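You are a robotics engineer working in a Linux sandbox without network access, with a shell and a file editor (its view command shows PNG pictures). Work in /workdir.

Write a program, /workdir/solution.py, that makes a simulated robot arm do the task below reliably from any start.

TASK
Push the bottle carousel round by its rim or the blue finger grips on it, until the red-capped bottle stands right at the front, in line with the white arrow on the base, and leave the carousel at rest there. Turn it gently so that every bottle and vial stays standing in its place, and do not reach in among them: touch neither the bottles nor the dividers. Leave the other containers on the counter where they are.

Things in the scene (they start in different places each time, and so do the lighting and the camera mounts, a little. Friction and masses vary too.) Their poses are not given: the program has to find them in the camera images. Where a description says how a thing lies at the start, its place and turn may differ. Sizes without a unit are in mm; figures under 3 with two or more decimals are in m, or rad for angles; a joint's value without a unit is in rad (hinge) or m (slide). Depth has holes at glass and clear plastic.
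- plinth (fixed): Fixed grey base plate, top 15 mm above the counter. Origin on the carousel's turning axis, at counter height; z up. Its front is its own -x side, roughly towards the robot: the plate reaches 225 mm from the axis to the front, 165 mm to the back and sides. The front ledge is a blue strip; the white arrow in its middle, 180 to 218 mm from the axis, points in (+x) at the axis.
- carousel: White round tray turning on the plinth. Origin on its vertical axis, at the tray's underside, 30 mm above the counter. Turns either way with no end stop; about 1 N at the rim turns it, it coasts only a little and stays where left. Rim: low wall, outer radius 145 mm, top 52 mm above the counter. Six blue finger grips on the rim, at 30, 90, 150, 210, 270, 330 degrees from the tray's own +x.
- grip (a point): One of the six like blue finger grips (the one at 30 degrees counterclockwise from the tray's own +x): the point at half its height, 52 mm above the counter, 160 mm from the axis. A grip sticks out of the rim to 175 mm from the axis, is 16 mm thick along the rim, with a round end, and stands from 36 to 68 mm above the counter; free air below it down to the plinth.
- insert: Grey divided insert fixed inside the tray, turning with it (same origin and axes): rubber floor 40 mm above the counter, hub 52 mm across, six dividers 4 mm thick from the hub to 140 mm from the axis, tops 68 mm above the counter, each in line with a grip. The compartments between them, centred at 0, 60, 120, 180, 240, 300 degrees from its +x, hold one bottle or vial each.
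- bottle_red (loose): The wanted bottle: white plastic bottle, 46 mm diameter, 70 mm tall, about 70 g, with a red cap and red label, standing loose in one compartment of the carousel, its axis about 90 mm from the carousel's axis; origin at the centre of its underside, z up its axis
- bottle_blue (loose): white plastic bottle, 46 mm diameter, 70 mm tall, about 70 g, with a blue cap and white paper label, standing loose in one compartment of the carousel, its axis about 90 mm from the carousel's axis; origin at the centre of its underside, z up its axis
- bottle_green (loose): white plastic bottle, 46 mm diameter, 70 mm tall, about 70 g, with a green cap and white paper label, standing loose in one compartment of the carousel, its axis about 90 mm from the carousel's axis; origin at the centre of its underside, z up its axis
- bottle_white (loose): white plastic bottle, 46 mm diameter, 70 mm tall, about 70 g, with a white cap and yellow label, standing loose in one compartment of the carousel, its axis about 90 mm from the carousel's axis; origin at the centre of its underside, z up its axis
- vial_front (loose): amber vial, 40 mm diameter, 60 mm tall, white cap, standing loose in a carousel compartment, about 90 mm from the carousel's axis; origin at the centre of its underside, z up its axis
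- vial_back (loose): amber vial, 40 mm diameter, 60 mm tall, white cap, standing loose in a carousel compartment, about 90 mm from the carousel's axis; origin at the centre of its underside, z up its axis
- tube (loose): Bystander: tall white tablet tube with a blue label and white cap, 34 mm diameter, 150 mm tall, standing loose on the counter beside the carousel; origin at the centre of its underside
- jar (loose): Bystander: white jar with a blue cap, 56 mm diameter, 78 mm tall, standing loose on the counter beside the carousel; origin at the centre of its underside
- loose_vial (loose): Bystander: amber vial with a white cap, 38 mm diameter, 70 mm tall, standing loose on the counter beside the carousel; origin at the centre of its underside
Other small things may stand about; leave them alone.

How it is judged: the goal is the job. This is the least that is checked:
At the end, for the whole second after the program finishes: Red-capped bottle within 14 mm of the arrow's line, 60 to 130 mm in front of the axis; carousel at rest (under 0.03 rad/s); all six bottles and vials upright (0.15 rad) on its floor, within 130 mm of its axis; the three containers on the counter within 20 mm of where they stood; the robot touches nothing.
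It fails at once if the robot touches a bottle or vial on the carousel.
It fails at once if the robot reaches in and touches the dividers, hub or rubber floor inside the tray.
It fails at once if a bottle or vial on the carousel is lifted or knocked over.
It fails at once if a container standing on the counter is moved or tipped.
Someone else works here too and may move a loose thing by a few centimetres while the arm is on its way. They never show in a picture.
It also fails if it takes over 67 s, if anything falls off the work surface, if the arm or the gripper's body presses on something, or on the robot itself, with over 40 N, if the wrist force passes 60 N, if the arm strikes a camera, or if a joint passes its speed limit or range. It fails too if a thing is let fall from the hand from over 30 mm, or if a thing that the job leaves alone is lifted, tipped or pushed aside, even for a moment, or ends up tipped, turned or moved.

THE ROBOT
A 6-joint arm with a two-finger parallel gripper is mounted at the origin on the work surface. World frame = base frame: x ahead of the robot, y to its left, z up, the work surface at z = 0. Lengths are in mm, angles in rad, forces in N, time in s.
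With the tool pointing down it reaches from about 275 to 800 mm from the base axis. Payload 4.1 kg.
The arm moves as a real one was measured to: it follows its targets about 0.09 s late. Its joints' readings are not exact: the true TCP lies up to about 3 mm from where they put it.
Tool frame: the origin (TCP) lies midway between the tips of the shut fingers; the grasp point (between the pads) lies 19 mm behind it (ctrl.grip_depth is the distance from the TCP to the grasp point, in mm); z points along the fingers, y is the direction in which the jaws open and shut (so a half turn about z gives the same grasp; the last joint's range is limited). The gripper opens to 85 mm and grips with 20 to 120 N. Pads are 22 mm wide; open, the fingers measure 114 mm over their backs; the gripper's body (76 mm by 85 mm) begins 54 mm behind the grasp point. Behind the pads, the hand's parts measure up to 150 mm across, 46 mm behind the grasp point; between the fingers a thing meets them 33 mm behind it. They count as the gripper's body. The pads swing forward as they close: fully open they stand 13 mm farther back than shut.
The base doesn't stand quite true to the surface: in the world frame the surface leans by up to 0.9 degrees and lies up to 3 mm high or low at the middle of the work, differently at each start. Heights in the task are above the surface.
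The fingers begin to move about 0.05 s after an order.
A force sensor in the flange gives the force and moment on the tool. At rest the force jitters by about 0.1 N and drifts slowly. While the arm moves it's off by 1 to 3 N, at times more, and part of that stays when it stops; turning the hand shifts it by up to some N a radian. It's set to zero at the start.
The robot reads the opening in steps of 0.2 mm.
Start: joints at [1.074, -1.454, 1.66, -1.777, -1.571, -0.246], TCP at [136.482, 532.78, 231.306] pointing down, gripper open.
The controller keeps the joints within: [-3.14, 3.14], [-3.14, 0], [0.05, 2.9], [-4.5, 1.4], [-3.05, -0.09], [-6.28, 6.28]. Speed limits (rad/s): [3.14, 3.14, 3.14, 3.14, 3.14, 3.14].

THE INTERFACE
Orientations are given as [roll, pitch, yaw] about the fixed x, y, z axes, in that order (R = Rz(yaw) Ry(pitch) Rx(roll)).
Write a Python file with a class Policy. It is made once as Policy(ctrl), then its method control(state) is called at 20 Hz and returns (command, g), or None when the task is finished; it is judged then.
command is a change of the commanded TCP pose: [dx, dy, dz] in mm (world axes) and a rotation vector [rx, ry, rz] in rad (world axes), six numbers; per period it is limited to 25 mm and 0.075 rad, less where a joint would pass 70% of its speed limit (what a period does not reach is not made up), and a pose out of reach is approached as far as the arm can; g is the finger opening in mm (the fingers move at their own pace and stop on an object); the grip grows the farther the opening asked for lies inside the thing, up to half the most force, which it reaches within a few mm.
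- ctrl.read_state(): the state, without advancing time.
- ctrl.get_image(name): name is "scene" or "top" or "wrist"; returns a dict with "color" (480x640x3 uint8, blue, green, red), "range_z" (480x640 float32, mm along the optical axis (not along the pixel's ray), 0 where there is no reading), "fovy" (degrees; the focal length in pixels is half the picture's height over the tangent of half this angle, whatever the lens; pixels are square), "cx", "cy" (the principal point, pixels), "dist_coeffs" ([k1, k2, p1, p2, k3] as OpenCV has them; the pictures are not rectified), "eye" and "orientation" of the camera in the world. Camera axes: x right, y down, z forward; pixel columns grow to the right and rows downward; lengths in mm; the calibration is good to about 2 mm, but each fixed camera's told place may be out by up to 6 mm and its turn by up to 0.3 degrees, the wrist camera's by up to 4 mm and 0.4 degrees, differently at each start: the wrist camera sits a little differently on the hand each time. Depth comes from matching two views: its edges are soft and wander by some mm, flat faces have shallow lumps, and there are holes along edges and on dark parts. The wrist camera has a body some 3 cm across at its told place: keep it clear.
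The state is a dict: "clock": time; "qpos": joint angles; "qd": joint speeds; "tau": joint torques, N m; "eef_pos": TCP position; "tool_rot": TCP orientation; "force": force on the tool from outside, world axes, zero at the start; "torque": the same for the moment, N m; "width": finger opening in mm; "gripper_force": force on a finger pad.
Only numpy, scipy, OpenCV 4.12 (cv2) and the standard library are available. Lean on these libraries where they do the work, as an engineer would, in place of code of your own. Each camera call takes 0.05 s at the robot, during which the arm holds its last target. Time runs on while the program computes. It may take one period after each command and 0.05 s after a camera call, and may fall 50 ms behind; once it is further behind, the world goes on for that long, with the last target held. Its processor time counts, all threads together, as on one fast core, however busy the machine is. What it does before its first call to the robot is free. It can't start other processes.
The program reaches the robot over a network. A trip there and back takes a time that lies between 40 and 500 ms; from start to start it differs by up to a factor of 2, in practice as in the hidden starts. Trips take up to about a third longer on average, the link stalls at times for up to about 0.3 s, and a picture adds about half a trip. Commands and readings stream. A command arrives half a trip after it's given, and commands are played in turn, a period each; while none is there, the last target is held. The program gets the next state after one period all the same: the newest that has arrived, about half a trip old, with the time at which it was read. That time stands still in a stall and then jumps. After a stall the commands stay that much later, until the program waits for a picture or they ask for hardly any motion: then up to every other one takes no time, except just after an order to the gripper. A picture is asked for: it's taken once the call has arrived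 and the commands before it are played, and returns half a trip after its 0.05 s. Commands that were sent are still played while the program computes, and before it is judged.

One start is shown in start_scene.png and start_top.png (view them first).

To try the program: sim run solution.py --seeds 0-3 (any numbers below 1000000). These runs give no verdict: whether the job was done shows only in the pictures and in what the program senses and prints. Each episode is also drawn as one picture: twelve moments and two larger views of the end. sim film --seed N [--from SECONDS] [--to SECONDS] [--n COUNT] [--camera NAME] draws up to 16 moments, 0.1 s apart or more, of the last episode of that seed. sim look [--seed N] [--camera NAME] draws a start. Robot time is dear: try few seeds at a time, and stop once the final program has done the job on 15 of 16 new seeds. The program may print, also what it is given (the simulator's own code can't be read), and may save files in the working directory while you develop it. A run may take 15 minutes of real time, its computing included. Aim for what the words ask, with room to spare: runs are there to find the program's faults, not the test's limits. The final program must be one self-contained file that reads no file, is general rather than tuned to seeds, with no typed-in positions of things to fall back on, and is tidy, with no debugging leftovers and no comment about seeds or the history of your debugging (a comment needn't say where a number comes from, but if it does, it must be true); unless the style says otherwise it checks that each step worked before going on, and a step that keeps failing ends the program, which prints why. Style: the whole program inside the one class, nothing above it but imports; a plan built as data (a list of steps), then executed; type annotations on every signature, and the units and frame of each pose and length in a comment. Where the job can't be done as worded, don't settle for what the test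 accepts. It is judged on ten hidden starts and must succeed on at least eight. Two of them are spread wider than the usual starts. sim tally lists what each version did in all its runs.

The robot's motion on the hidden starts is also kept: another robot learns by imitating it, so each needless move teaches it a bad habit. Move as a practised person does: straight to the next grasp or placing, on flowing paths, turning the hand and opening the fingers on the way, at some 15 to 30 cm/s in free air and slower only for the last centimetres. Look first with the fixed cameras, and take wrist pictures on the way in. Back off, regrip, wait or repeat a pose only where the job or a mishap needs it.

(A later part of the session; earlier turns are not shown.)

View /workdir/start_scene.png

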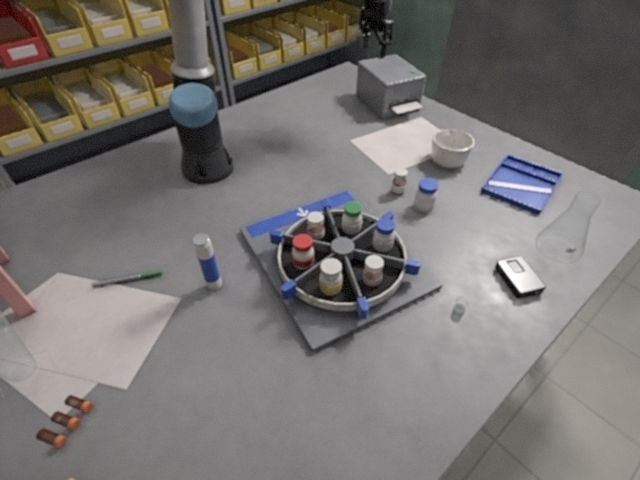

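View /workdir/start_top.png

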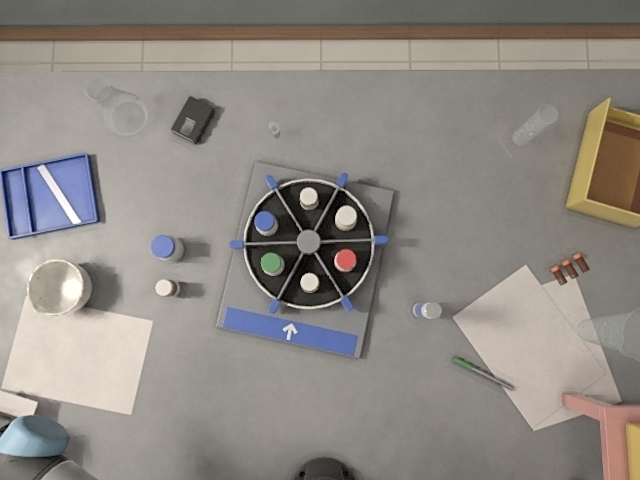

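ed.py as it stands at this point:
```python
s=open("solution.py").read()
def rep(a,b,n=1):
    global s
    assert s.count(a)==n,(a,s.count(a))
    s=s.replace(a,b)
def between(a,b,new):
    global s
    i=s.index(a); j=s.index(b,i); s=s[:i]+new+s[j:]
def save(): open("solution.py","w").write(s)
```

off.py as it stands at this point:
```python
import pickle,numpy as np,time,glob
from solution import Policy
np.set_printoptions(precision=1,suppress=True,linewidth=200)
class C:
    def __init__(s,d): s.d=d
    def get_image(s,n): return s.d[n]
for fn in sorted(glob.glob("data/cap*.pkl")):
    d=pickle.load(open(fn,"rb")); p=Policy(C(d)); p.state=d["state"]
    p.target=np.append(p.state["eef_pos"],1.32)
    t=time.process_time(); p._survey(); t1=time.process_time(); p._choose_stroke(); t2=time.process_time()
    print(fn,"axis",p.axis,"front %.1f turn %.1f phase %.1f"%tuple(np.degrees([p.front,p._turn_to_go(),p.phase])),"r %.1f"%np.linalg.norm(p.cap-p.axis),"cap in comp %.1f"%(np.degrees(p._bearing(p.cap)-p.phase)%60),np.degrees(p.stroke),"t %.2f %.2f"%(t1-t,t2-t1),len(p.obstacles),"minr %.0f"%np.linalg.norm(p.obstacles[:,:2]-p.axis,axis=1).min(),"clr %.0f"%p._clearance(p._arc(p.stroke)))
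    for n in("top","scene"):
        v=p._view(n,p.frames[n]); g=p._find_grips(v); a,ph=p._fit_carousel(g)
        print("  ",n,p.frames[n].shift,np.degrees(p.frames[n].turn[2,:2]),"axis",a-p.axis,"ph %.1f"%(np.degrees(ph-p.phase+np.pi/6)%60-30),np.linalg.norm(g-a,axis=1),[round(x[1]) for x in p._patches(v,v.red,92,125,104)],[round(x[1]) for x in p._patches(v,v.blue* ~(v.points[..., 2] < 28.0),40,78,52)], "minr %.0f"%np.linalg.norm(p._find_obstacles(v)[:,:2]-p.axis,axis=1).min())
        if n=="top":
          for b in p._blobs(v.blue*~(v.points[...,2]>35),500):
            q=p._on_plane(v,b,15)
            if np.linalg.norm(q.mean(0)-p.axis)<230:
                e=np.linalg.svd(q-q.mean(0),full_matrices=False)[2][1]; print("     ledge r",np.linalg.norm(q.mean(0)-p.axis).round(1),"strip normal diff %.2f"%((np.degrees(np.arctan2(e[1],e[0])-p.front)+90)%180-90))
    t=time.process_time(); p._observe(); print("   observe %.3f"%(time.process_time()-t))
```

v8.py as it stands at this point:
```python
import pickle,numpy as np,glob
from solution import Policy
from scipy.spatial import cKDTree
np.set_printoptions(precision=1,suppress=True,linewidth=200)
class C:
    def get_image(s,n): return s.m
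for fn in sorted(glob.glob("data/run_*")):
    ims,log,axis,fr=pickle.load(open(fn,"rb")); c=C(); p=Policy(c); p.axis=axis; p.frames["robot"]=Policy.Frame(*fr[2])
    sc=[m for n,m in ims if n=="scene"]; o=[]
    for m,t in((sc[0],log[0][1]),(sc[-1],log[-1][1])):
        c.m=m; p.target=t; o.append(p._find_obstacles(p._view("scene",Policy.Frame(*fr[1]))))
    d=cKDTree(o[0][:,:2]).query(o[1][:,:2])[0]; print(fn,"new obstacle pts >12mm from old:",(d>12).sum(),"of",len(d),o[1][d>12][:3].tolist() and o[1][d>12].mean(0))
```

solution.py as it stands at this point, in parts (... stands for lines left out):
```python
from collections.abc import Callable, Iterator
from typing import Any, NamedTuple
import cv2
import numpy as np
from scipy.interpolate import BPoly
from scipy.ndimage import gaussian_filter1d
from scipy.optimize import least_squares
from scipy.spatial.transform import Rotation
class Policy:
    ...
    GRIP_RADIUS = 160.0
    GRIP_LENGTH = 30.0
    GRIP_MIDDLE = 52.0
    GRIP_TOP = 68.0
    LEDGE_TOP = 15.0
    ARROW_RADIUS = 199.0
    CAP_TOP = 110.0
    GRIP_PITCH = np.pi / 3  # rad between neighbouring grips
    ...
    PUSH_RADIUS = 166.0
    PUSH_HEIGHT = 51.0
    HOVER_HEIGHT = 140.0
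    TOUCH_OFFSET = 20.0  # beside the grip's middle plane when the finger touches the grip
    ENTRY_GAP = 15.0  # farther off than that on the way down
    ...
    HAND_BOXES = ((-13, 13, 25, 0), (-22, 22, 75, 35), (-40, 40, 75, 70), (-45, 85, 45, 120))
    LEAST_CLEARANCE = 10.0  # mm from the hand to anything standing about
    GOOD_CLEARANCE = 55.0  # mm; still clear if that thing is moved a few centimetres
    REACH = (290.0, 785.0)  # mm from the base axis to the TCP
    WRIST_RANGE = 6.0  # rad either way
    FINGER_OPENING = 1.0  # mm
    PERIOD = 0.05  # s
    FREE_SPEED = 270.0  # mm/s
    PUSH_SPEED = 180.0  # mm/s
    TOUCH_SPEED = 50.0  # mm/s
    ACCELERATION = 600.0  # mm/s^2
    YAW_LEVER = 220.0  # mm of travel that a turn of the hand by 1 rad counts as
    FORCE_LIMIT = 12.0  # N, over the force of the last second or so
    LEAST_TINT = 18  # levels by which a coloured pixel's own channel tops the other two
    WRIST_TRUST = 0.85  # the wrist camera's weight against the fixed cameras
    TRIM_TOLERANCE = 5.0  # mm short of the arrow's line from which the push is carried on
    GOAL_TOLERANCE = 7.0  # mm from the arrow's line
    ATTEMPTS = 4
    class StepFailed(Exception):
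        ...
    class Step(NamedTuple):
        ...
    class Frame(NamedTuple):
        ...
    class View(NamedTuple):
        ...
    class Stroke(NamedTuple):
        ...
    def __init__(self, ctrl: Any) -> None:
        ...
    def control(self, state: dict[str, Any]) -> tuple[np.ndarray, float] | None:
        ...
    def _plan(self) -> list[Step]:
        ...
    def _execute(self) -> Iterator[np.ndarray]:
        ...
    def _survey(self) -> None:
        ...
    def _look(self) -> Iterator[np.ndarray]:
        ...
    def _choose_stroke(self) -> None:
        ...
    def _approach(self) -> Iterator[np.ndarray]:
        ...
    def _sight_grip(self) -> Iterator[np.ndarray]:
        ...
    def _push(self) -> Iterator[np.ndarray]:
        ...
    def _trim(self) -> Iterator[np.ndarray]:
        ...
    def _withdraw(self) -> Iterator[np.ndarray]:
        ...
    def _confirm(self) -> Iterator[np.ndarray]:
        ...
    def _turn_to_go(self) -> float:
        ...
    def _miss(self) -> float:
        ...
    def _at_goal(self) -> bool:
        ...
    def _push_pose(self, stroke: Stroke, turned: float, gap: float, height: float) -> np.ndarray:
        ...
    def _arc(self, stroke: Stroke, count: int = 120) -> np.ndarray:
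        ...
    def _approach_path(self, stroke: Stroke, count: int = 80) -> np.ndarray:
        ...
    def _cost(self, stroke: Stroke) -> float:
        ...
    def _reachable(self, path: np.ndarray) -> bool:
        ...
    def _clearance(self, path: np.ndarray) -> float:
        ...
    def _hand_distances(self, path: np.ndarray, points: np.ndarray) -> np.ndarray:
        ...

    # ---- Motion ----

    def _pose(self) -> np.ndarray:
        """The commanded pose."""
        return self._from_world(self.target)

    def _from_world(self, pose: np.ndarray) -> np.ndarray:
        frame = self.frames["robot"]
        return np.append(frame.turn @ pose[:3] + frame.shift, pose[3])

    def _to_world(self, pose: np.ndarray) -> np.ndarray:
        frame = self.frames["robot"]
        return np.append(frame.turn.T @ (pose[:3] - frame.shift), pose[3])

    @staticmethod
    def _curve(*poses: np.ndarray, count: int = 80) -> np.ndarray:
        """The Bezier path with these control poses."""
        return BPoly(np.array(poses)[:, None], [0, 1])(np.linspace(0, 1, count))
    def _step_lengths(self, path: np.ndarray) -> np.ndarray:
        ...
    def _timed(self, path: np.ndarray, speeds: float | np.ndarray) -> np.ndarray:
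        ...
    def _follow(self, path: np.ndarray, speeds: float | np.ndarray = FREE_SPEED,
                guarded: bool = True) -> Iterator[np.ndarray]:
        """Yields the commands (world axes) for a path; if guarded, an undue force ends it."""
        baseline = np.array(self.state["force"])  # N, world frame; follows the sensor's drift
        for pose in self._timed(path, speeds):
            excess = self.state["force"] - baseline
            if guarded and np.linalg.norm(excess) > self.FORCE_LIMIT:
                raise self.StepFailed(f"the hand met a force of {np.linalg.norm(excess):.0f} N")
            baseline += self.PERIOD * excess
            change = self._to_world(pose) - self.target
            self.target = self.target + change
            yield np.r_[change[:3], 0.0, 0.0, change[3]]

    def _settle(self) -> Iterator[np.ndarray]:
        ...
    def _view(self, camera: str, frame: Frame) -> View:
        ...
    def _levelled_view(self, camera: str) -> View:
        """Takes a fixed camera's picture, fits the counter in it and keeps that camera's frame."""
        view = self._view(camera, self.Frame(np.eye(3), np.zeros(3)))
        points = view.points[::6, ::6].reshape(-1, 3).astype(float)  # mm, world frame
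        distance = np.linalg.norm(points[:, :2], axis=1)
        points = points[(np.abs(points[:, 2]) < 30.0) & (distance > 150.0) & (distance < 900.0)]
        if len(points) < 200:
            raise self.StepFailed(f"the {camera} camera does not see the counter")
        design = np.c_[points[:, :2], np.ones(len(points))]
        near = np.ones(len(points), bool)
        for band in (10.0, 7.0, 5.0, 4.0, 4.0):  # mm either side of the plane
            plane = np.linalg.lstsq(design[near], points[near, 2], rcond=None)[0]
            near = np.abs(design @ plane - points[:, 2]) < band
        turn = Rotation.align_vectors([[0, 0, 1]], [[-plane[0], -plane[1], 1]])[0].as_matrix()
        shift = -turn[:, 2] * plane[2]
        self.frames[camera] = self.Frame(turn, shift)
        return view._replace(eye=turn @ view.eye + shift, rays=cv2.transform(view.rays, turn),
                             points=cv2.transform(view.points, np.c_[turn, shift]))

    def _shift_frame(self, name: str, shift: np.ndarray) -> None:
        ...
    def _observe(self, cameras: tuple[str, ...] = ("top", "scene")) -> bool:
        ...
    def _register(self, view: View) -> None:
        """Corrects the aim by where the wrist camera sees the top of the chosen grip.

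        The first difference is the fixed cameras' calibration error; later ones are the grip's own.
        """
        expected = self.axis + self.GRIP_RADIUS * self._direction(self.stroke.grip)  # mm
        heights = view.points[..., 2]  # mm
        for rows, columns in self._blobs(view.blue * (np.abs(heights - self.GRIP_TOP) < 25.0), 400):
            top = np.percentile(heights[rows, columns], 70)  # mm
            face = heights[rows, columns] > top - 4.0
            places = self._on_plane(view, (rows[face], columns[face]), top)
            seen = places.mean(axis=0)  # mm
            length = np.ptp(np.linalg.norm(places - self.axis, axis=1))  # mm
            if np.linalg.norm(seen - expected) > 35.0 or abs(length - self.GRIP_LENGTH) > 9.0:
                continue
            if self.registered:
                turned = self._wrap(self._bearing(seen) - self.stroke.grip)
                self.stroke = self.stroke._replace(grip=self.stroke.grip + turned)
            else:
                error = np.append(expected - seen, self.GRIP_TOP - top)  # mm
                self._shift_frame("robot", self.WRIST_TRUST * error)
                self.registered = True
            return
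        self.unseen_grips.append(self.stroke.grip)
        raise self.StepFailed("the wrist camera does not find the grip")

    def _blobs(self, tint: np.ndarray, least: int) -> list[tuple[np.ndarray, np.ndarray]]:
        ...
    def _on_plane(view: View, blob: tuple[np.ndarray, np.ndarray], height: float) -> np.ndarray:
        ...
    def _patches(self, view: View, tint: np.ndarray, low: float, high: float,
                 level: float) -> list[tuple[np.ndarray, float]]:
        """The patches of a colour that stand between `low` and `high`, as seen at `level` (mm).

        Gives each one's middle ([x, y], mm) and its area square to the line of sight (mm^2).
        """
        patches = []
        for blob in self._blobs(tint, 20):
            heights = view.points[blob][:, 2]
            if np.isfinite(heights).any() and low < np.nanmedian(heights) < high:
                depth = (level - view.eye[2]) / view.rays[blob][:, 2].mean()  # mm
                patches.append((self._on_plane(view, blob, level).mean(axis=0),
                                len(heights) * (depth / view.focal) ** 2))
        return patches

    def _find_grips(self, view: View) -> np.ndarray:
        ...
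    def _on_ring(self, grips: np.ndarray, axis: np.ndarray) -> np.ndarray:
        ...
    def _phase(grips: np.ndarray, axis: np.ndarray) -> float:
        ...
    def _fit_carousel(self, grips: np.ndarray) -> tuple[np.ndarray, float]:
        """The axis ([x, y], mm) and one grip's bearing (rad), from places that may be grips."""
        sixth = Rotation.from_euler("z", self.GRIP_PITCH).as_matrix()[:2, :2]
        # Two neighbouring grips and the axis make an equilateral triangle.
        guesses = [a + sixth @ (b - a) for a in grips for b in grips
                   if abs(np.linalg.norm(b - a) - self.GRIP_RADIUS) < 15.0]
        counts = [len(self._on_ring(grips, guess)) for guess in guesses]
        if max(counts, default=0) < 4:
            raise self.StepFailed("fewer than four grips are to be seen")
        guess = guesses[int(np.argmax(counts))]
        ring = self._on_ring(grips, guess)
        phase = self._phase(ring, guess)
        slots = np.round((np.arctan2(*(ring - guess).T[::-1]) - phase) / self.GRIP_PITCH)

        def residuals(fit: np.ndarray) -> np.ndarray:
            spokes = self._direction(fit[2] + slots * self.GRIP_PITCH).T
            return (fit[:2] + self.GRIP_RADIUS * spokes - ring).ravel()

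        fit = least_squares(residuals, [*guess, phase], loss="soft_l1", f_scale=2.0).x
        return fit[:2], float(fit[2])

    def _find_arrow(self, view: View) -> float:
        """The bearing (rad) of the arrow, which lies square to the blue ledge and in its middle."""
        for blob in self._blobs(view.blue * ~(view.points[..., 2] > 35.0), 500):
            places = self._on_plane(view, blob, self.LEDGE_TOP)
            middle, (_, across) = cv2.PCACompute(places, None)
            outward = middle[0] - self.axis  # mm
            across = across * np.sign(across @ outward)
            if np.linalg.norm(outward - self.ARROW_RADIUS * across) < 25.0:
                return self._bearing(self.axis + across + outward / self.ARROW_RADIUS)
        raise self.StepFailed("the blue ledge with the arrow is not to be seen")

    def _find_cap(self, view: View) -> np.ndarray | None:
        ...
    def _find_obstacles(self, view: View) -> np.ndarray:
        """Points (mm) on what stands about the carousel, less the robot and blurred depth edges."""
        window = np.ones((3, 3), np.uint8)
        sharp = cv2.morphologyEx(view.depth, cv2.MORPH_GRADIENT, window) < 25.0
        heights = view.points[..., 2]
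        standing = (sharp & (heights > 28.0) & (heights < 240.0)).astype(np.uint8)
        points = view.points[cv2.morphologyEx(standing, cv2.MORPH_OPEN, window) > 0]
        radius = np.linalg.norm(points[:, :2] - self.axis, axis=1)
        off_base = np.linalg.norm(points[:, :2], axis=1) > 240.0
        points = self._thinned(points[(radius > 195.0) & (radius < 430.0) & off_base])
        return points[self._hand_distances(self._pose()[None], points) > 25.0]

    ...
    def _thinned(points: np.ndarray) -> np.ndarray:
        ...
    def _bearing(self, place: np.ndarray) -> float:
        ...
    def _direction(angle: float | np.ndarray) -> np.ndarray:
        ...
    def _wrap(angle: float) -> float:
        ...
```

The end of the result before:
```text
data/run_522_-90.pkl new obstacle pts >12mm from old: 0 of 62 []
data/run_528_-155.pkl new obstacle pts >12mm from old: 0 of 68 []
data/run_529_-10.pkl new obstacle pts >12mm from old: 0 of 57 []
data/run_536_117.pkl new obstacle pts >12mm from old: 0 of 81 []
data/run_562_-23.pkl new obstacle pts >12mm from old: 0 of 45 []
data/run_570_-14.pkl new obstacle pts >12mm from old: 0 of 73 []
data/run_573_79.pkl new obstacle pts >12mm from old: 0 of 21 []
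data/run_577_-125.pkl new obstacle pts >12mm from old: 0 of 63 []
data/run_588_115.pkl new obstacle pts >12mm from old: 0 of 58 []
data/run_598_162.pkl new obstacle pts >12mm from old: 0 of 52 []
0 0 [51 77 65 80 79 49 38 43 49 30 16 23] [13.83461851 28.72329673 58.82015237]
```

```bash
cd /workdir; cat > fault_tail.py <<'E'

Dbg=Policy
class Policy(Dbg):
    n=0
    def _push(s):
        s.n+=1
        if s.n==1:
            s.stroke=s.stroke._replace(turn=s.stroke.turn+np.sign(s.stroke.turn)*(0.25 if s.axis[1]<-100 else -0.2))
        yield from super()._push()
E
cat > long_tail.py <<'E'

Dbg=Policy
class Away(Dbg):
    def _find_arrow(s,v): return super()._find_arrow(v)+(np.radians(168) if s.axis[1]<0 else -np.radians(168))
    def _execute(s):
        yield from super()._execute()
        h=s._from_world(s.home); p=s._pose()
        yield from s._follow(s._curve(p,np.r_[p[:2],h[2]+60,p[3]],h)); yield from s._settle()
        for _ in range(8): yield np.zeros(6)
class Policy:
    def __init__(s,c): s.q=[Away(c),Dbg(c)]
    def control(s,st):
        while s.q:
            r=s.q[0].control(st)
            if r is not None: return r
            s.q.pop(0); print("-----")
E
cat solution.py dbg_tail.py fault_tail.py > fault.py; cat solution.py dbg_tail.py long_tail.py > long.py; sim run fault.py --seeds 0-1; sim run long.py --seeds 1-2
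```

```text
seed 0: ran (14.02 s)
  peaks (forces smoothed over 0.04 s; joint_speed as a share of its limit): {'wrist_N': 1.89, 'joint_speed': 0.36}
  printed:
      t 0.00 stroke [ 138.2   45.5 -180. ] cap [542.5 -37.1] clr 131
      t 3.37 obs True scene cap [543.9 -37.3] togo 46.2 miss 67.9 phase-end 15.7 clr 129
      reg [ 1.4 -1.   0.1] scene-top [ 5.7  3.4 -9.5]
      t 6.39 obs True top cap [ 484.  -110.9] togo -14.0 miss -23.0 phase-end 0.5 clr 98
      t 7.56 obs True top cap [ 483.9 -111.3] togo -14.2 miss -23.4 phase-end 0.7 clr 98
    Step failed - confirm: the cap is -14 degrees off
      t 7.56 obs True top cap [ 483.9 -111.4] togo -14.3 miss -23.5 phase-end 0.6 clr 98
      t 7.56 stroke [ 199.3  -14.3 -180. ] cap [ 483.9 -111.4] clr 66
      t 8.78 obs True scene cap [ 485. -111.] togo -14.0 miss -22.7 phase-end 15.1 clr 66
      reg [0. 0. 0.] scene-top [ 5.7  3.4 -9.5]
      t 10.86 obs True top cap [489.8 -89.4] togo -0.5 miss -0.9 phase-end -0.7 clr 66
      t 12.03 obs True top cap [489.8 -89.4] togo -0.6 miss -0.9 phase-end -0.8 clr 62
    Done: the red cap is 0.9 mm from the arrow's line.
    scene says miss -0.9
    top says miss -0.9
    saved [ 577 -125]
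seed 1: ran (10.43 s)
  peaks (forces smoothed over 0.04 s; joint_speed as a share of its limit): {'wrist_N': 2.06, 'joint_speed': 0.29}
  printed:
      t 0.00 stroke [ 106.5 -112.9    0. ] cap [588.8 -74.7] clr 63
      t 2.89 obs True scene cap [589.2 -75.1] togo -113.0 miss -81.1 phase-end -7.3 clr 63
      reg [ 4.3  4.8 -5.7] scene-top [-11.5  14.2  -8.5]
      t 6.67 obs True scene cap [456.2 -55.9] togo -11.9 miss -17.7 phase-end -2.4 clr 59
      t 8.61 obs True top cap [443.7 -37.6] togo 2.4 miss 3.7 phase-end -1.9 clr 229
    Done: the red cap is 3.7 mm from the arrow's line.
    scene says miss -1.5
    top says miss 3.8
    saved [529 -10]
seed 0 drawn, picture: /workdir/pics/film_20_0.png
seed 1 drawn, picture: /workdir/pics/film_20_1.png
2 run
seed 1: ran (22.12 s)
  peaks (forces smoothed over 0.04 s; joint_speed as a share of its limit): {'wrist_N': 2.11, 'joint_speed': 0.38}
  printed:
      t 0.00 stroke [ 166.5   55.1 -180. ] cap [588.8 -74.7] clr 86
      t 2.99 obs True scene cap [588.9 -75.1] togo 55.1 miss 72.1 phase-end 4.9 clr 85
      reg [-0.  -1.7 -6. ] scene-top [-11.5  14.2  -8.5]
      t 5.83 obs True top cap [615.6   3.3] togo -1.2 miss -1.8 phase-end 0.3 clr 85
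      t 6.89 obs True top cap [615.4   3.5] togo -1.4 miss -2.1 phase-end 0.4 clr 85
    Done: the red cap is 2.1 mm from the arrow's line.
    scene says miss -1.6
    top says miss -2.1
    saved [529 -10]
    -----
      t 10.81 stroke [ 102.  -169.4    0. ] cap [615.4   3.6] clr 60
      t 14.06 obs True scene cap [615.9   2.8] togo -168.8 miss -17.0 phase-end -10.8 clr 60
      reg [ 4.1  4.1 -5.6] scene-top [-10.2  15.   -8.5]
      t 19.23 obs True top cap [443.8 -38.5] togo 1.8 miss 2.9 phase-end -1.4 clr 60
      t 20.30 obs True top cap [443.8 -38. ] togo 2.2 miss 3.4 phase-end -1.7 clr 60
    Done: the red cap is 3.4 mm from the arrow's line.
    top says miss 3.2
    saved [529 -10]
    -----
seed 2: ran (23.7 s)
  peaks (forces smoothed over 0.04 s; joint_speed as a share of its limit): {'wrist_N': 2.23, 'joint_speed': 0.37}
  printed:
      t 0.00 stroke [ 170.9   99.4 -180. ] cap [546.9 -15.5] clr 66
      t 2.87 obs True scene cap [547.  -15.6] togo 99.4 miss 97.2 phase-end 20.5 clr 65
      reg [ 4.7  1.6 -0.8] scene-top [ 5.  -0.5  2.3]
      t 6.73 obs True top cap [669.1  70.3] togo -1.2 miss -2.0 phase-end 0.8 clr 65
      t 7.89 obs True top cap [669.4  70.5] togo -1.3 miss -2.2 phase-end 0.9 clr 65
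    Done: the red cap is 2.2 mm from the arrow's line.
    scene says miss -1.0
    top says miss -2.3
    saved [573  79]
    -----
      t 12.05 stroke [ 151.1  166.9 -180. ] cap [669.4  70.6] clr 66
      t 15.29 obs True scene cap [669.6  70.2] togo 167.1 miss 21.4 phase-end 13.2 clr 63
      reg [ 4.8  1.5 -0.6] scene-top [6.5 0.4 2.2]
      t 20.56 obs True top cap [479.8 107.3] togo -2.2 miss -3.8 phase-end 0.7 clr 63
      t 21.72 obs True top cap [479.5 107.2] togo -2.3 miss -4.0 phase-end 0.8 clr 63
    Done: the red cap is 4.0 mm from the arrow's line.
    top says miss -3.9
    saved [574  79]
    -----
seed 1 drawn, picture: /workdir/pics/film_22_1.png
seed 2 drawn, picture: /workdir/pics/film_22_2.png
2 run
```

```bash
cd /workdir; sim film --seed 2 --from 15.5 --to 22 --n 8 --camera wrist
```

View /workdir/pics/film_22_2.png

```text
picture: /workdir/pics/part_0_2.png
```

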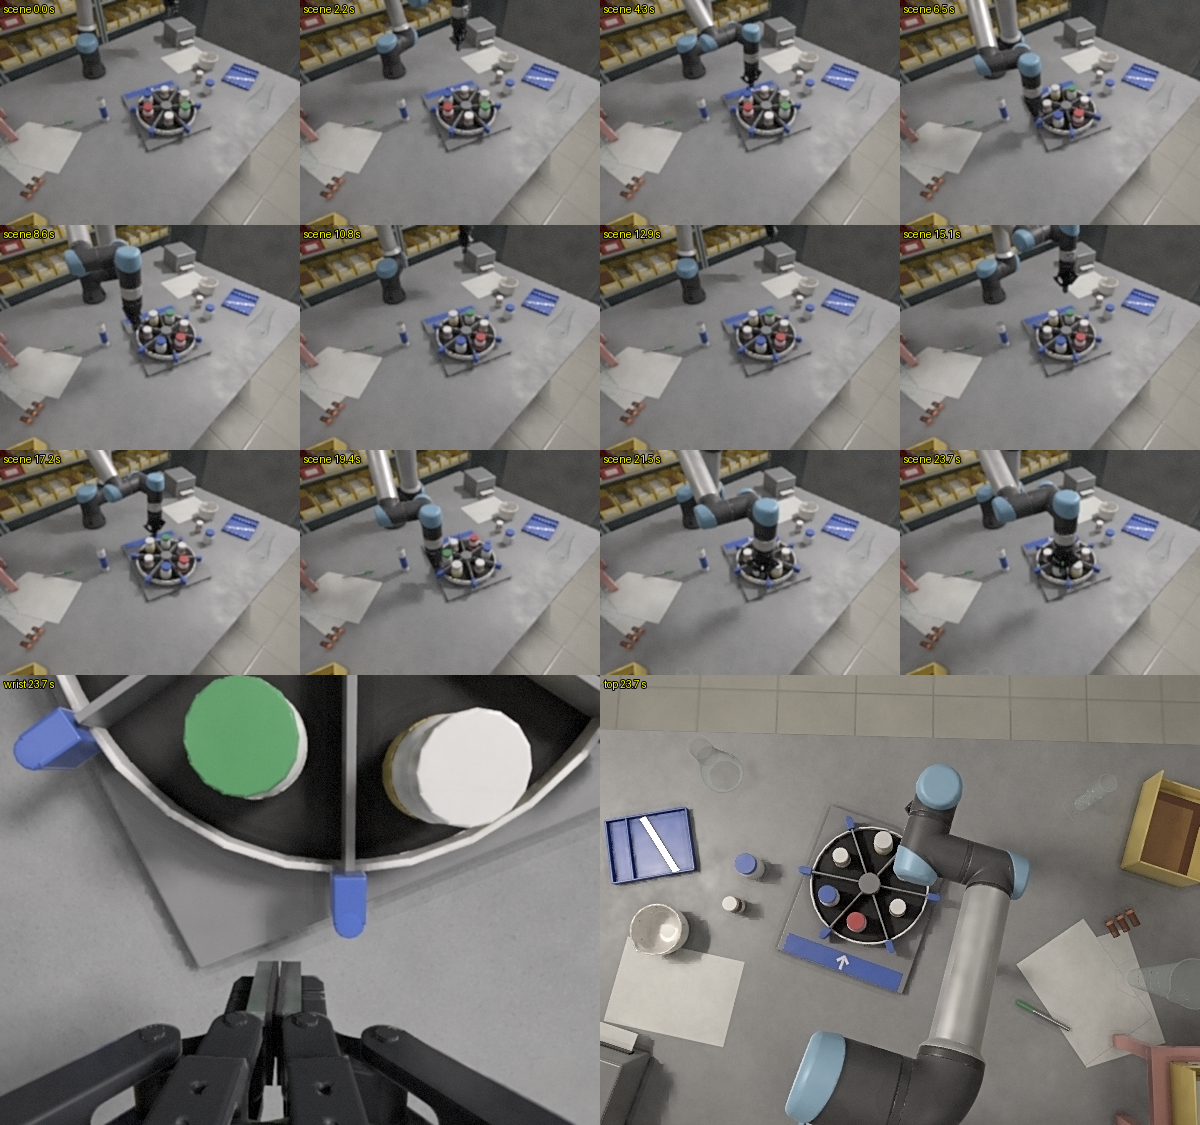

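View /workdir/pics/part_0_2.png

```bash
cd /workdir; sed -n 1,330p solution.py; awk 'length>105{print FILENAME": "FNR": "length}' solution.py
```

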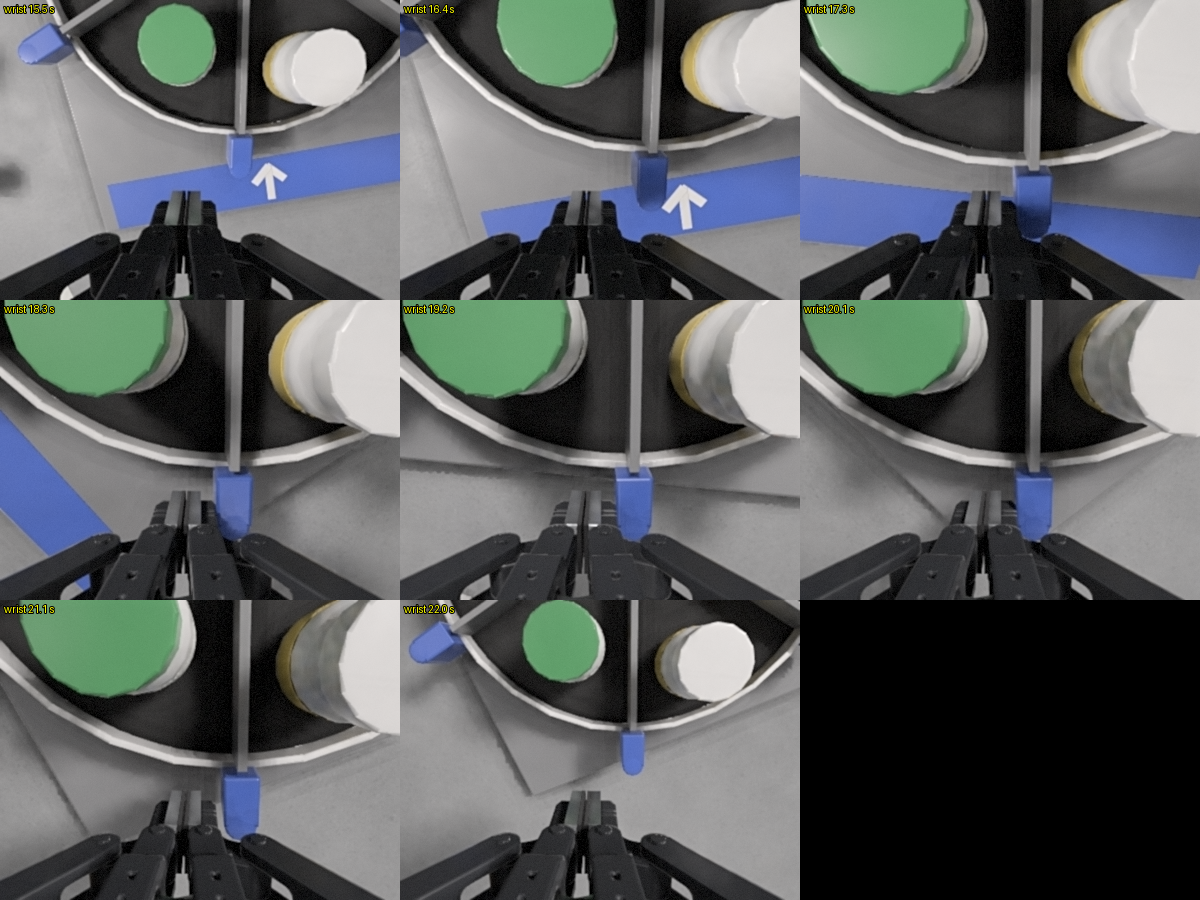

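```text
from collections.abc import Callable, Iterator
from typing import Any, NamedTuple

import cv2
import numpy as np
from scipy.interpolate import BPoly
from scipy.ndimage import gaussian_filter1d
from scipy.optimize import least_squares
from scipy.spatial.transform import Rotation


class Policy:
    """Turns the carousel by pushing one finger grip along an arc with the shut fingers.

    Lengths are in mm, angles in rad, times in s and forces in N. Frames:
      world    the robot's base frame.
      counter  the world frame, levelled so that the counter is z = 0. Everything is in this
               frame unless a comment names another.
      grip     origin on the carousel's axis, x out along a grip, z up from the counter.
      hand     origin at the TCP, x towards the wrist camera, y along the jaws, z up.
    A pose is [x, y, z, yaw] of the TCP (mm, rad; counter frame) with the tool pointing down,
    a path is an array of poses, and a bearing is an angle about the carousel's axis (rad,
    counterclockwise from the counter frame's x).
    """

    # The scene (mm; heights above the counter, radii from the carousel's axis).
    GRIP_RADIUS = 160.0
    GRIP_LENGTH = 30.0
    GRIP_MIDDLE = 52.0
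    GRIP_TOP = 68.0
    LEDGE_TOP = 15.0
    ARROW_RADIUS = 199.0
    CAP_TOP = 110.0
    GRIP_PITCH = np.pi / 3  # rad between neighbouring grips

    # The TCP during a stroke (mm, grip frame).
    PUSH_RADIUS = 166.0
    PUSH_HEIGHT = 51.0
    HOVER_HEIGHT = 140.0
    TOUCH_OFFSET = 20.0  # beside the grip's middle plane when the finger touches the grip
    ENTRY_GAP = 15.0  # farther off than that on the way down

    # The hand as boxes open to the top: x from, x to, half width in y, underside (mm, hand frame).
    HAND_BOXES = ((-13, 13, 25, 0), (-22, 22, 75, 35), (-40, 40, 75, 70), (-45, 85, 45, 120))
    LEAST_CLEARANCE = 10.0  # mm from the hand to anything standing about
    GOOD_CLEARANCE = 55.0  # mm; still clear if that thing is moved a few centimetres
    REACH = (290.0, 785.0)  # mm from the base axis to the TCP
    WRIST_RANGE = 6.0  # rad either way
    FINGER_OPENING = 1.0  # mm

    PERIOD = 0.05  # s
    FREE_SPEED = 270.0  # mm/s
    PUSH_SPEED = 180.0  # mm/s
    TOUCH_SPEED = 50.0  # mm/s
    ACCELERATION = 600.0  # mm/s^2
    YAW_LEVER = 220.0  # mm of travel that a turn of the hand by 1 rad counts as
    FORCE_LIMIT = 12.0  # N, over the force of the last second or so

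    LEAST_TINT = 18  # levels by which a coloured pixel's own channel tops the other two
    WRIST_TRUST = 0.85  # the wrist camera's weight against the fixed cameras
    TRIM_TOLERANCE = 5.0  # mm short of the arrow's line from which the push is carried on
    GOAL_TOLERANCE = 7.0  # mm from the arrow's line
    ATTEMPTS = 4

    class StepFailed(Exception):
        """A step's check did not pass; the message says why."""

    class Step(NamedTuple):
        name: str
        action: Callable[[], Iterator[np.ndarray] | None]  # yields commands if it moves the arm
        skip_at_goal: bool = False

    class Frame(NamedTuple):
        """Maps a camera's idea of the world to the counter frame: turn @ p + shift."""

        turn: np.ndarray
        shift: np.ndarray  # mm

    class View(NamedTuple):
        """One picture in the counter frame."""

        eye: np.ndarray  # mm
        rays: np.ndarray  # per pixel, mm per mm of depth
        points: np.ndarray  # per pixel, mm; NaN without a reading
        depth: np.ndarray  # per pixel, mm along the optical axis
        blue: np.ndarray  # per pixel, levels by which blue tops the other channels
        red: np.ndarray  # likewise for red
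        focal: float  # pixels

    class Stroke(NamedTuple):
        grip: float  # bearing of the pushed grip before the push, rad
        turn: float  # rad, counterclockwise
        facing: float  # the hand's yaw less the grip's bearing, rad

    def __init__(self, ctrl: Any) -> None:
        self.ctrl = ctrl
        self.state: dict[str, Any] = {}
        self.pixel_rays: dict[str, np.ndarray] = {}  # per camera, in its own axes, z = 1
        self.frames: dict[str, Policy.Frame] = {}  # per fixed camera, and "robot"
        self.axis = np.zeros(2)  # the carousel's axis, mm
        self.front = 0.0  # bearing of the arrow, rad
        self.phase = 0.0  # bearing of one of the grips, rad
        self.cap = np.zeros(2)  # the red cap, mm
        self.obstacles = np.empty((0, 3))  # points on the things about the carousel, mm
        self.stroke = self.Stroke(0.0, 0.0, 0.0)
        self.registered = False  # whether the wrist camera has tied the robot to the carousel
        self.unseen_grips: list[float] = []  # bearings where the wrist camera found none, rad
        self.target = np.zeros(4)  # commanded TCP [x, y, z, yaw], mm and rad, world frame
        self.home = np.zeros(4)  # the TCP at the start, likewise
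        self.commands = self._execute()

    def control(self, state: dict[str, Any]) -> tuple[np.ndarray, float] | None:
        self.state = state
        command = next(self.commands, None)
        return None if command is None else (command, self.FINGER_OPENING)

    # ---- The plan ----

    def _plan(self) -> list[Step]:
        """The steps from here to the end: from the start, or picking up after a failed step."""
        if "robot" in self.frames:
            opening = [self.Step("withdraw", self._withdraw), self.Step("look", self._look)]
        else:
            opening = [self.Step("survey", self._survey)]
        return opening + [
            self.Step("choose a stroke", self._choose_stroke, skip_at_goal=True),
            self.Step("approach", self._approach, skip_at_goal=True),
            self.Step("sight the grip", self._sight_grip, skip_at_goal=True),
            self.Step("push", self._push, skip_at_goal=True),
            self.Step("trim", self._trim, skip_at_goal=True),
            self.Step("withdraw", self._withdraw),
            self.Step("confirm", self._confirm),
        ]

    def _execute(self) -> Iterator[np.ndarray]:
        self.home = np.append(self.state["eef_pos"], self.state["tool_rot"][2])
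        self.target = self.home.copy()
        for _ in range(self.ATTEMPTS):
            for step in self._plan():
                if step.skip_at_goal and self._at_goal():
                    continue
                try:
                    yield from step.action() or ()
                except self.StepFailed as error:
                    reason = f"{step.name}: {error}"
                    print(f"Step failed - {reason}")
                    break
            else:
                print(f"Done: the red cap is {abs(self._miss()):.1f} mm from the arrow's line.")
                return
        print(f"Giving up after {self.ATTEMPTS} attempts - {reason}")
        if "robot" in self.frames:
            try:
                yield from self._withdraw()
            except self.StepFailed as error:
                print(f"Could not withdraw: {error}")

    # ---- The steps ----

    def _survey(self) -> None:
        """Finds the counter, the carousel, the arrow, the red cap and what stands about."""
        top = self._levelled_view("top")
        self.axis, self.phase = self._fit_carousel(self._find_grips(top))
        self.front = self._find_arrow(top)
        cap = self._find_cap(top)
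        if cap is None:
            raise self.StepFailed("no red cap on the carousel")
        self.cap = cap
        scene_cap = self._find_cap(self._levelled_view("scene"))
        if scene_cap is None:
            del self.frames["scene"]
        else:
            self._shift_frame("scene", np.append(cap - scene_cap, 0.0))
        fixed = self.frames.values()
        self.frames["robot"] = self.Frame(Rotation.from_matrix([f.turn for f in fixed]).mean().as_matrix(),
                                          np.mean([f.shift for f in fixed], axis=0))
        self.obstacles = self._find_obstacles(top)

    def _look(self) -> Iterator[np.ndarray]:
        """Finds the red cap again, taking the arm back out of the way if it hides it."""
        if self._observe():
            return
        home = self._from_world(self.home)
        pose = self._pose()
        yield from self._follow(self._curve(pose, np.r_[pose[:2], home[2], pose[3]], home))
        yield from self._settle()
        if not self._observe():
            raise self.StepFailed("the red cap is not to be seen")

    def _choose_stroke(self) -> None:
        """Picks the grip, the way round and the hand's facing that make the shortest safe job."""
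        short_way = self._turn_to_go()
        yaw = self._pose()[3]  # rad
        grips = [grip for grip in self.phase + self.GRIP_PITCH * np.arange(6)
                 if all(abs(self._wrap(grip - unseen)) > 0.2 for unseen in self.unseen_grips)]
        for turn in (short_way, short_way - np.copysign(2 * np.pi, short_way)):
            costs = {}
            for grip in grips:
                nearest = np.pi * np.floor((yaw - grip) / np.pi)
                for facing in (nearest, nearest + np.pi):
                    stroke = self.Stroke(grip, turn, facing)
                    costs[stroke] = self._cost(stroke)
            self.stroke = min(costs, key=costs.get)
            if np.isfinite(costs[self.stroke]):
                return
        raise self.StepFailed("no grip has a free arc within reach")

    def _approach(self) -> Iterator[np.ndarray]:
        yield from self._follow(self._approach_path(self.stroke))

    def _sight_grip(self) -> Iterator[np.ndarray]:
        """From just above the grip, corrects the aim and checks that the stroke still fits."""
        self._observe(("scene", "top"))  # the scene camera sees in under the arm
        self._register(self._view("wrist", self.frames["robot"]))
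        yield from self._settle()
        turn = self.stroke.turn + self._wrap(self._turn_to_go() - self.stroke.turn)
        if turn * self.stroke.turn < 0:
            raise self.StepFailed("the carousel now has to turn the other way")
        self.stroke = self.stroke._replace(turn=turn)
        if self._clearance(self._arc(self.stroke)) < self.LEAST_CLEARANCE:
            raise self.StepFailed("something now stands in the way")

    def _push(self) -> Iterator[np.ndarray]:
        """Comes down beside the grip, meets it slowly and takes it round, in one movement."""
        stroke = self.stroke
        beside = self._push_pose(stroke, 0.0, self.ENTRY_GAP, self.PUSH_HEIGHT)
        above = beside + [0, 0, 20, 0]
        arc = self._arc(stroke)
        descent = self._curve(self._pose(), above + [0, 0, 35, 0], above)
        bend = self._curve(above, beside, arc[0])
        path = np.vstack([descent, bend, arc])
        speeds = np.repeat([self.FREE_SPEED, self.PUSH_SPEED], [len(descent), len(bend) + len(arc)])
        speeds[np.linalg.norm(path[:, :3] - arc[0, :3], axis=1) < 7.0] = self.TOUCH_SPEED
        yield from self._follow(path, speeds)
        yield from self._settle()

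    def _trim(self) -> Iterator[np.ndarray]:
        """With the finger still at the grip, pushes on if the cap has stopped a little short."""
        if not self._observe() or abs(self._miss()) < self.TRIM_TOLERANCE:
            return
        stroke = self.stroke
        rest = stroke._replace(grip=stroke.grip + stroke.turn, turn=self._turn_to_go())
        arc = self._arc(rest)
        onward = rest.turn * stroke.turn > 0 and abs(rest.turn) < self.GRIP_PITCH / 2
        if onward and self._reachable(arc) and self._clearance(arc) >= self.LEAST_CLEARANCE:
            self.stroke = rest
            yield from self._follow(arc, self.PUSH_SPEED)
            yield from self._settle()

    def _withdraw(self) -> Iterator[np.ndarray]:
        """Eases off the grip and rises clear of the bottles."""
        pose = self._pose()
        if pose[2] > self.HOVER_HEIGHT - 15.0:
            return
        outward = pose[:2] - self.axis
        back = np.sign(self.stroke.turn) * np.array([outward[1], -outward[0]])
        off = pose + np.r_[back * self.ENTRY_GAP / 2 / np.linalg.norm(back), 0, 0]
        clear = np.r_[off[:2], self.HOVER_HEIGHT, off[3]]
        yield from self._follow(self._curve(pose, off, off, clear), guarded=False)
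        yield from self._settle()

    def _confirm(self) -> Iterator[np.ndarray]:
        yield from self._look()
        if not self._at_goal():
            raise self.StepFailed(f"the cap is {np.degrees(self._turn_to_go()):.0f} degrees off")

    # ---- Strokes ----

    def _turn_to_go(self) -> float:
        """The shorter turn that brings the red cap to the front, rad."""
        return self._wrap(self.front - self._bearing(self.cap))

    def _miss(self) -> float:
        """The red cap's distance from the arrow's line, mm, signed."""
        return float(np.linalg.norm(self.cap - self.axis) * np.sin(self._turn_to_go()))

    def _at_goal(self) -> bool:
        return abs(self._miss()) < self.GOAL_TOLERANCE and abs(self._turn_to_go()) < np.pi / 2

    def _push_pose(self, stroke: Stroke, turned: float, gap: float, height: float) -> np.ndarray:
        """The pose `gap` mm behind the grip and `height` mm up, once it has `turned` (rad)."""
        bearing = stroke.grip + turned
        behind = np.copysign(self.TOUCH_OFFSET + gap, stroke.turn)  # mm, along the grip frame's -y
        place = (self.axis + self.PUSH_RADIUS * self._direction(bearing)
                 - behind * self._direction(bearing + np.pi / 2))
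        return np.array([*place, height, bearing + stroke.facing])

    def _arc(self, stroke: Stroke, count: int = 120) -> np.ndarray:
        """The path of the hand while it pushes."""
        return np.array([self._push_pose(stroke, turned, 0.0, self.PUSH_HEIGHT)
                         for turned in np.linspace(0.0, stroke.turn, count)])

    def _approach_path(self, stroke: Stroke, count: int = 80) -> np.ndarray:
        """The path from here that curves down to the pose above the stroke's start."""
        pose = self._pose()
        hover = self._push_pose(stroke, 0.0, self.ENTRY_GAP, self.HOVER_HEIGHT)
        crest = np.r_[hover[:2], max(pose[2], hover[2]), hover[3]]
        return self._curve(pose, (pose + crest) / 2, crest, hover, count=count)

    def _cost(self, stroke: Stroke) -> float:
        """Travel in mm, plus a penalty for passing close to things; infinite if it cannot be done."""
        path = np.vstack([self._approach_path(stroke, 12), self._arc(stroke, 16)])
        if not self._reachable(path):
            return np.inf
        clearance = self._clearance(path)
        if clearance < self.LEAST_CLEARANCE:
            return np.inf
        return self._step_lengths(path).sum() + 10.0 * max(0.0, self.GOOD_CLEARANCE - clearance)

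    def _reachable(self, path: np.ndarray) -> bool:
        distance = np.linalg.norm(path[:, :2], axis=1)  # mm from the base axis
        wrist = np.arctan2(path[:, 1], path[:, 0]) - path[:, 3]  # rad, about the last joint's angle
        return bool(self.REACH[0] < distance.min() and distance.max() < self.REACH[1]
                    and np.abs(wrist).max() < self.WRIST_RANGE)

    def _clearance(self, path: np.ndarray) -> float:
        """The least distance between the hand on this path and the things about, mm."""
        return float(self._hand_distances(path, self.obstacles).min(initial=np.inf))

    def _hand_distances(self, path: np.ndarray, points: np.ndarray) -> np.ndarray:
        """Each point's least distance from the hand on this path, mm."""
        offset = points[None] - path[:, None, :3]
        cos, sin = np.cos(path[:, 3:]), np.sin(path[:, 3:])
        x = cos * offset[..., 0] + sin * offset[..., 1]  # mm, hand frame
        y = np.abs(cos * offset[..., 1] - sin * offset[..., 0])
        squares = [(x - np.clip(x, x_from, x_to)) ** 2 + np.maximum(y - half_width, 0) ** 2
                   + np.maximum(underside - offset[..., 2], 0) ** 2
                   for x_from, x_to, half_width, underside in self.HAND_BOXES]
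        return np.sqrt(np.min(squares, axis=(0, 1)))

solution.py: 175: 107
```

```bash
cd /workdir; python3 - <<'E'
from ed import *
rep("TOUCH_OFFSET = 20.0","TOUCH_OFFSET = 22.5")
rep("ENTRY_GAP = 15.0","ENTRY_GAP = 14.0")
rep('''        for blob in self._blobs(view.blue * ~(view.points[..., 2] > 35.0), 500):
            places = self._on_plane(view, blob, self.LEDGE_TOP)
''','''        low = view.blue * ~(view.points[..., 2] > 35.0)
        for blob in self._blobs(cv2.morphologyEx(low, cv2.MORPH_CLOSE, np.ones((9, 9), np.uint8)), 500):
            places = self._on_plane(view, blob, self.LEDGE_TOP)  # mm, counter frame
''')
between("        fixed = self.frames.values()","        self.obstacles = self._find_obstacles(top)",'''        # Until the wrist camera has looked, the robot goes by the mean of the fixed cameras.
        turns, shifts = zip(*self.frames.values())
        mean_turn = Rotation.from_matrix(turns).mean().as_matrix()
        self.frames["robot"] = self.Frame(mean_turn, np.mean(shifts, axis=0))
''')
P="  # mm, rad; counter frame"
for l in ["home = self._from_world(self.home)","beside = self._push_pose(stroke, 0.0, self.ENTRY_GAP, self.PUSH_HEIGHT)"]:
    rep(l+"\n",l+P+"\n")
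rep("        pose = self._pose()\n","        pose = self._pose()"+P+"\n",3)
rep("above = beside + [0, 0, 20, 0]\n","above = beside + [0, 0, 20, 0]  # likewise; just over the grip's top\n")
rep("        speeds[np.linalg.norm(path[:, :3] - arc[0, :3], axis=1) < 7.0] = self.TOUCH_SPEED\n",
"        from_touch = np.linalg.norm(path[:, :3] - arc[0, :3], axis=1)  # mm\n        speeds[from_touch < 7.0] = self.TOUCH_SPEED\n")
between("        outward = pose[:2] - self.axis\n","        yield from self._follow(self._curve(pose, off",'''        back = self._direction(self._bearing(pose) - np.copysign(np.pi / 2, self.stroke.turn))
        off = pose + np.r_[back * self.ENTRY_GAP / 2, 0, 0]  # mm, rad; counter frame
        clear = np.r_[off[:2], self.HOVER_HEIGHT, off[3]]  # likewise
''')
rep("self.ENTRY_GAP, self.HOVER_HEIGHT)\n","self.ENTRY_GAP, self.HOVER_HEIGHT)  # likewise\n")
rep("hover[2]), hover[3]]\n","hover[2]), hover[3]]  # likewise\n")
rep("- behind * self._direction(bearing + np.pi / 2))\n","- behind * self._direction(bearing + np.pi / 2))  # mm, counter frame\n")
rep("offset = points[None] - path[:, None, :3]\n","offset = points[None] - path[:, None, :3]  # mm, counter axes\n")
rep("sin * offset[..., 0])\n","sin * offset[..., 0])  # likewise\n")
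rep("change = self._to_world(pose) - self.target\n","change = self._to_world(pose) - self.target  # mm, rad; world axes\n")
rep('''    def _from_world(self, pose: np.ndarray) -> np.ndarray:
''','''    def _from_world(self, pose: np.ndarray) -> np.ndarray:
        """A pose (mm, rad) of the world frame in the counter frame."""
''')
rep('''    def _to_world(self, pose: np.ndarray) -> np.ndarray:
''','''    def _to_world(self, pose: np.ndarray) -> np.ndarray:
        """A pose (mm, rad) of the counter frame in the world frame."""
''')
rep('''    def _approach(self) -> Iterator[np.ndarray]:
''','''    def _approach(self) -> Iterator[np.ndarray]:
        """Goes to just above the stroke's start; the next step checks the arrival."""
''')
rep('''    def _confirm(self) -> Iterator[np.ndarray]:
''','''    def _confirm(self) -> Iterator[np.ndarray]:
        """With the hand off the carousel, checks that the red cap stands at the front."""
''')
rep("        radius = np.linalg.norm(points[:, :2] - self.axis, axis=1)\n        off_base = np.linalg.norm(points[:, :2], axis=1) > 240.0\n","        radius = np.linalg.norm(points[:, :2] - self.axis, axis=1)  # mm from the carousel's axis\n        off_base = np.linalg.norm(points[:, :2], axis=1) > 240.0  # mm from the base axis\n")
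rep("        heights = view.points[..., 2]\n","        heights = view.points[..., 2]  # mm\n")
rep("            heights = view.points[blob][:, 2]\n","            heights = view.points[blob][:, 2]  # mm\n")
rep("        distance = np.linalg.norm(points[:, :2], axis=1)\n","        distance = np.linalg.norm(points[:, :2], axis=1)  # mm from the base axis\n")
rep("guess = guesses[int(np.argmax(counts))]\n","guess = guesses[int(np.argmax(counts))]  # mm, counter frame\n")
save()
E
cat > light.py <<'E'
import pickle,numpy as np,glob,copy
from solution import Policy
class C:
    def __init__(s,d,f): s.d=d; s.f=f
    def get_image(s,n): m=dict(s.d[n]); m["color"]=np.clip(s.f(m["color"].astype(float)),0,255).astype(np.uint8); return m
fs={"id":lambda c:c,"dark.55":lambda c:c*.55,"bright1.5":lambda c:c*1.5,"warm":lambda c:c*[.8,1,1.15],"cold":lambda c:c*[1.2,1,.85],"haze":lambda c:c*.6+90}
ref={}
for k,f in fs.items():
    out=[]
    for fn in sorted(glob.glob("data/cap*.pkl")):
        d=pickle.load(open(fn,"rb")); p=Policy(C(d,f)); p.target=np.append(d["state"]["eef_pos"],1.32)
        try: p._survey(); t=np.degrees(p._turn_to_go()); out.append("%.1f%s"%(t-ref.setdefault(fn,t),"" if "scene" in p.frames else "*"))
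        except Exception as e: out.append(str(e))
    w=[]
    for fn in sorted(glob.glob("data/run_*")):
        ims,log,axis,fr=pickle.load(open(fn,"rb")); m=[m for n,m in ims if n=="wrist"][0]
        p=Policy(C({"wrist":m},f)); p.axis=axis; p.frames["robot"]=Policy.Frame(*fr[2]); v=p._view("wrist",p.frames["robot"])
        b=p._bearing(v.eye); ok=0
        for db in (-.25,0,.25):
            p.stroke=p.Stroke(b+db,1,0)
            try: p._register(v); ok=1; break
            except p.StepFailed: pass
        w.append(ok)
    print(k,out,w)
E
python3 light.py
cat > hide_tail.py <<'E'

Dbg=Policy
class Policy(Dbg):
    def _observe(s,*a):
        if s.registered and np.linalg.norm(s.target[:3]-s.home[:3])>20: return False
        return super()._observe(*a)
E
cat solution.py dbg_tail.py hide_tail.py > hide.py; sim run hide.py --seeds 9
```

```text
id ['0.0', '0.0', '0.0', '0.0', '0.0', '0.0', '0.0', '0.0'] [1, 1, 1, 1, 1, 1, 1, 1, 1, 1, 1]
dark.55 ['-0.4', '-0.0', '0.0', '0.0', '0.1', '0.1', '-0.4', '-0.0'] [1, 1, 1, 1, 1, 1, 1, 1, 1, 1, 1]
bright1.5 ['-0.1', 'the blue ledge with the arrow is not to be seen', '0.3', '0.1', '0.3', '0.2', '0.1', '0.0'] [1, 1, 1, 1, 1, 1, 1, 1, 1, 1, 1]
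warm ['0.0', '0.2', '-0.0', '0.0', '-0.0', '-0.0', '0.2', '-0.0'] [1, 1, 1, 1, 1, 1, 1, 1, 1, 1, 1]
cold ['-0.0', '-0.0', '-0.0', '0.1', '0.1', '0.0', '0.0', '-0.0'] [1, 1, 1, 1, 1, 1, 1, 1, 1, 1, 1]
haze ['-0.2', '0.0', '-0.0', '0.2', '0.1', '-0.0', '-0.1', '-0.1'] [1, 1, 1, 1, 1, 1, 1, 1, 1, 1, 1]
seed 9: ran (13.52 s)
  peaks (forces smoothed over 0.04 s; joint_speed as a share of its limit): {'wrist_N': 1.81, 'joint_speed': 0.38}
  printed:
      t 0.00 stroke [ 121.8  100.9 -180. ] cap [526.  -58.4] clr 68
      t 3.28 obs True scene cap [527.6 -59.2] togo 101.8 miss 94.2 phase-end 19.4 clr 68
      reg [ 4.1  1.7 -0.2] scene-top [  2.    5.9 -10.9]
      t 11.71 obs True top cap [ 435.1 -175.8] togo 0.2 miss 0.4 phase-end 0.6 clr 65
    Done: the red cap is 0.4 mm from the arrow's line.
    scene says miss 1.3
    top says miss 0.4
    saved [ 528 -155]
seed 9 drawn, picture: /workdir/pics/film_23_9.png
1 run
```

```bash
cd /workdir; cat > v9.py <<'E'
exec(open("light.py").read().split("ref={}")[0])
import cv2
d=pickle.load(open("data/cap1.pkl","rb")); c=C(d,fs["bright1.5"]); p=Policy(c); v=p._levelled_view("top")
cv2.imwrite("a.png",cv2.resize(np.hstack([c.get_image("top")["color"][140:380,200:480],cv2.applyColorMap(cv2.multiply(v.blue,3),cv2.COLORMAP_TURBO)[140:380,200:480]]),None,fx=2,fy=2))
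p.axis,_=p._fit_carousel(p._find_grips(v))
low=v.blue*~(v.points[...,2]>35)
for b in p._blobs(cv2.morphologyEx(low,cv2.MORPH_CLOSE,np.ones((9,9),np.uint8)),500):
    q=p._on_plane(v,b,15); print(len(q),q.mean(0)-p.axis,cv2.PCACompute(q,None)[1][1])
E
python3 v9.py
```

View /workdir/a.png

```text
6345 [126.87136693 652.89156554] [0.9825129  0.18619451]
2122 [-174.29124342 -103.60271602] [0.94759522 0.31947346]
```

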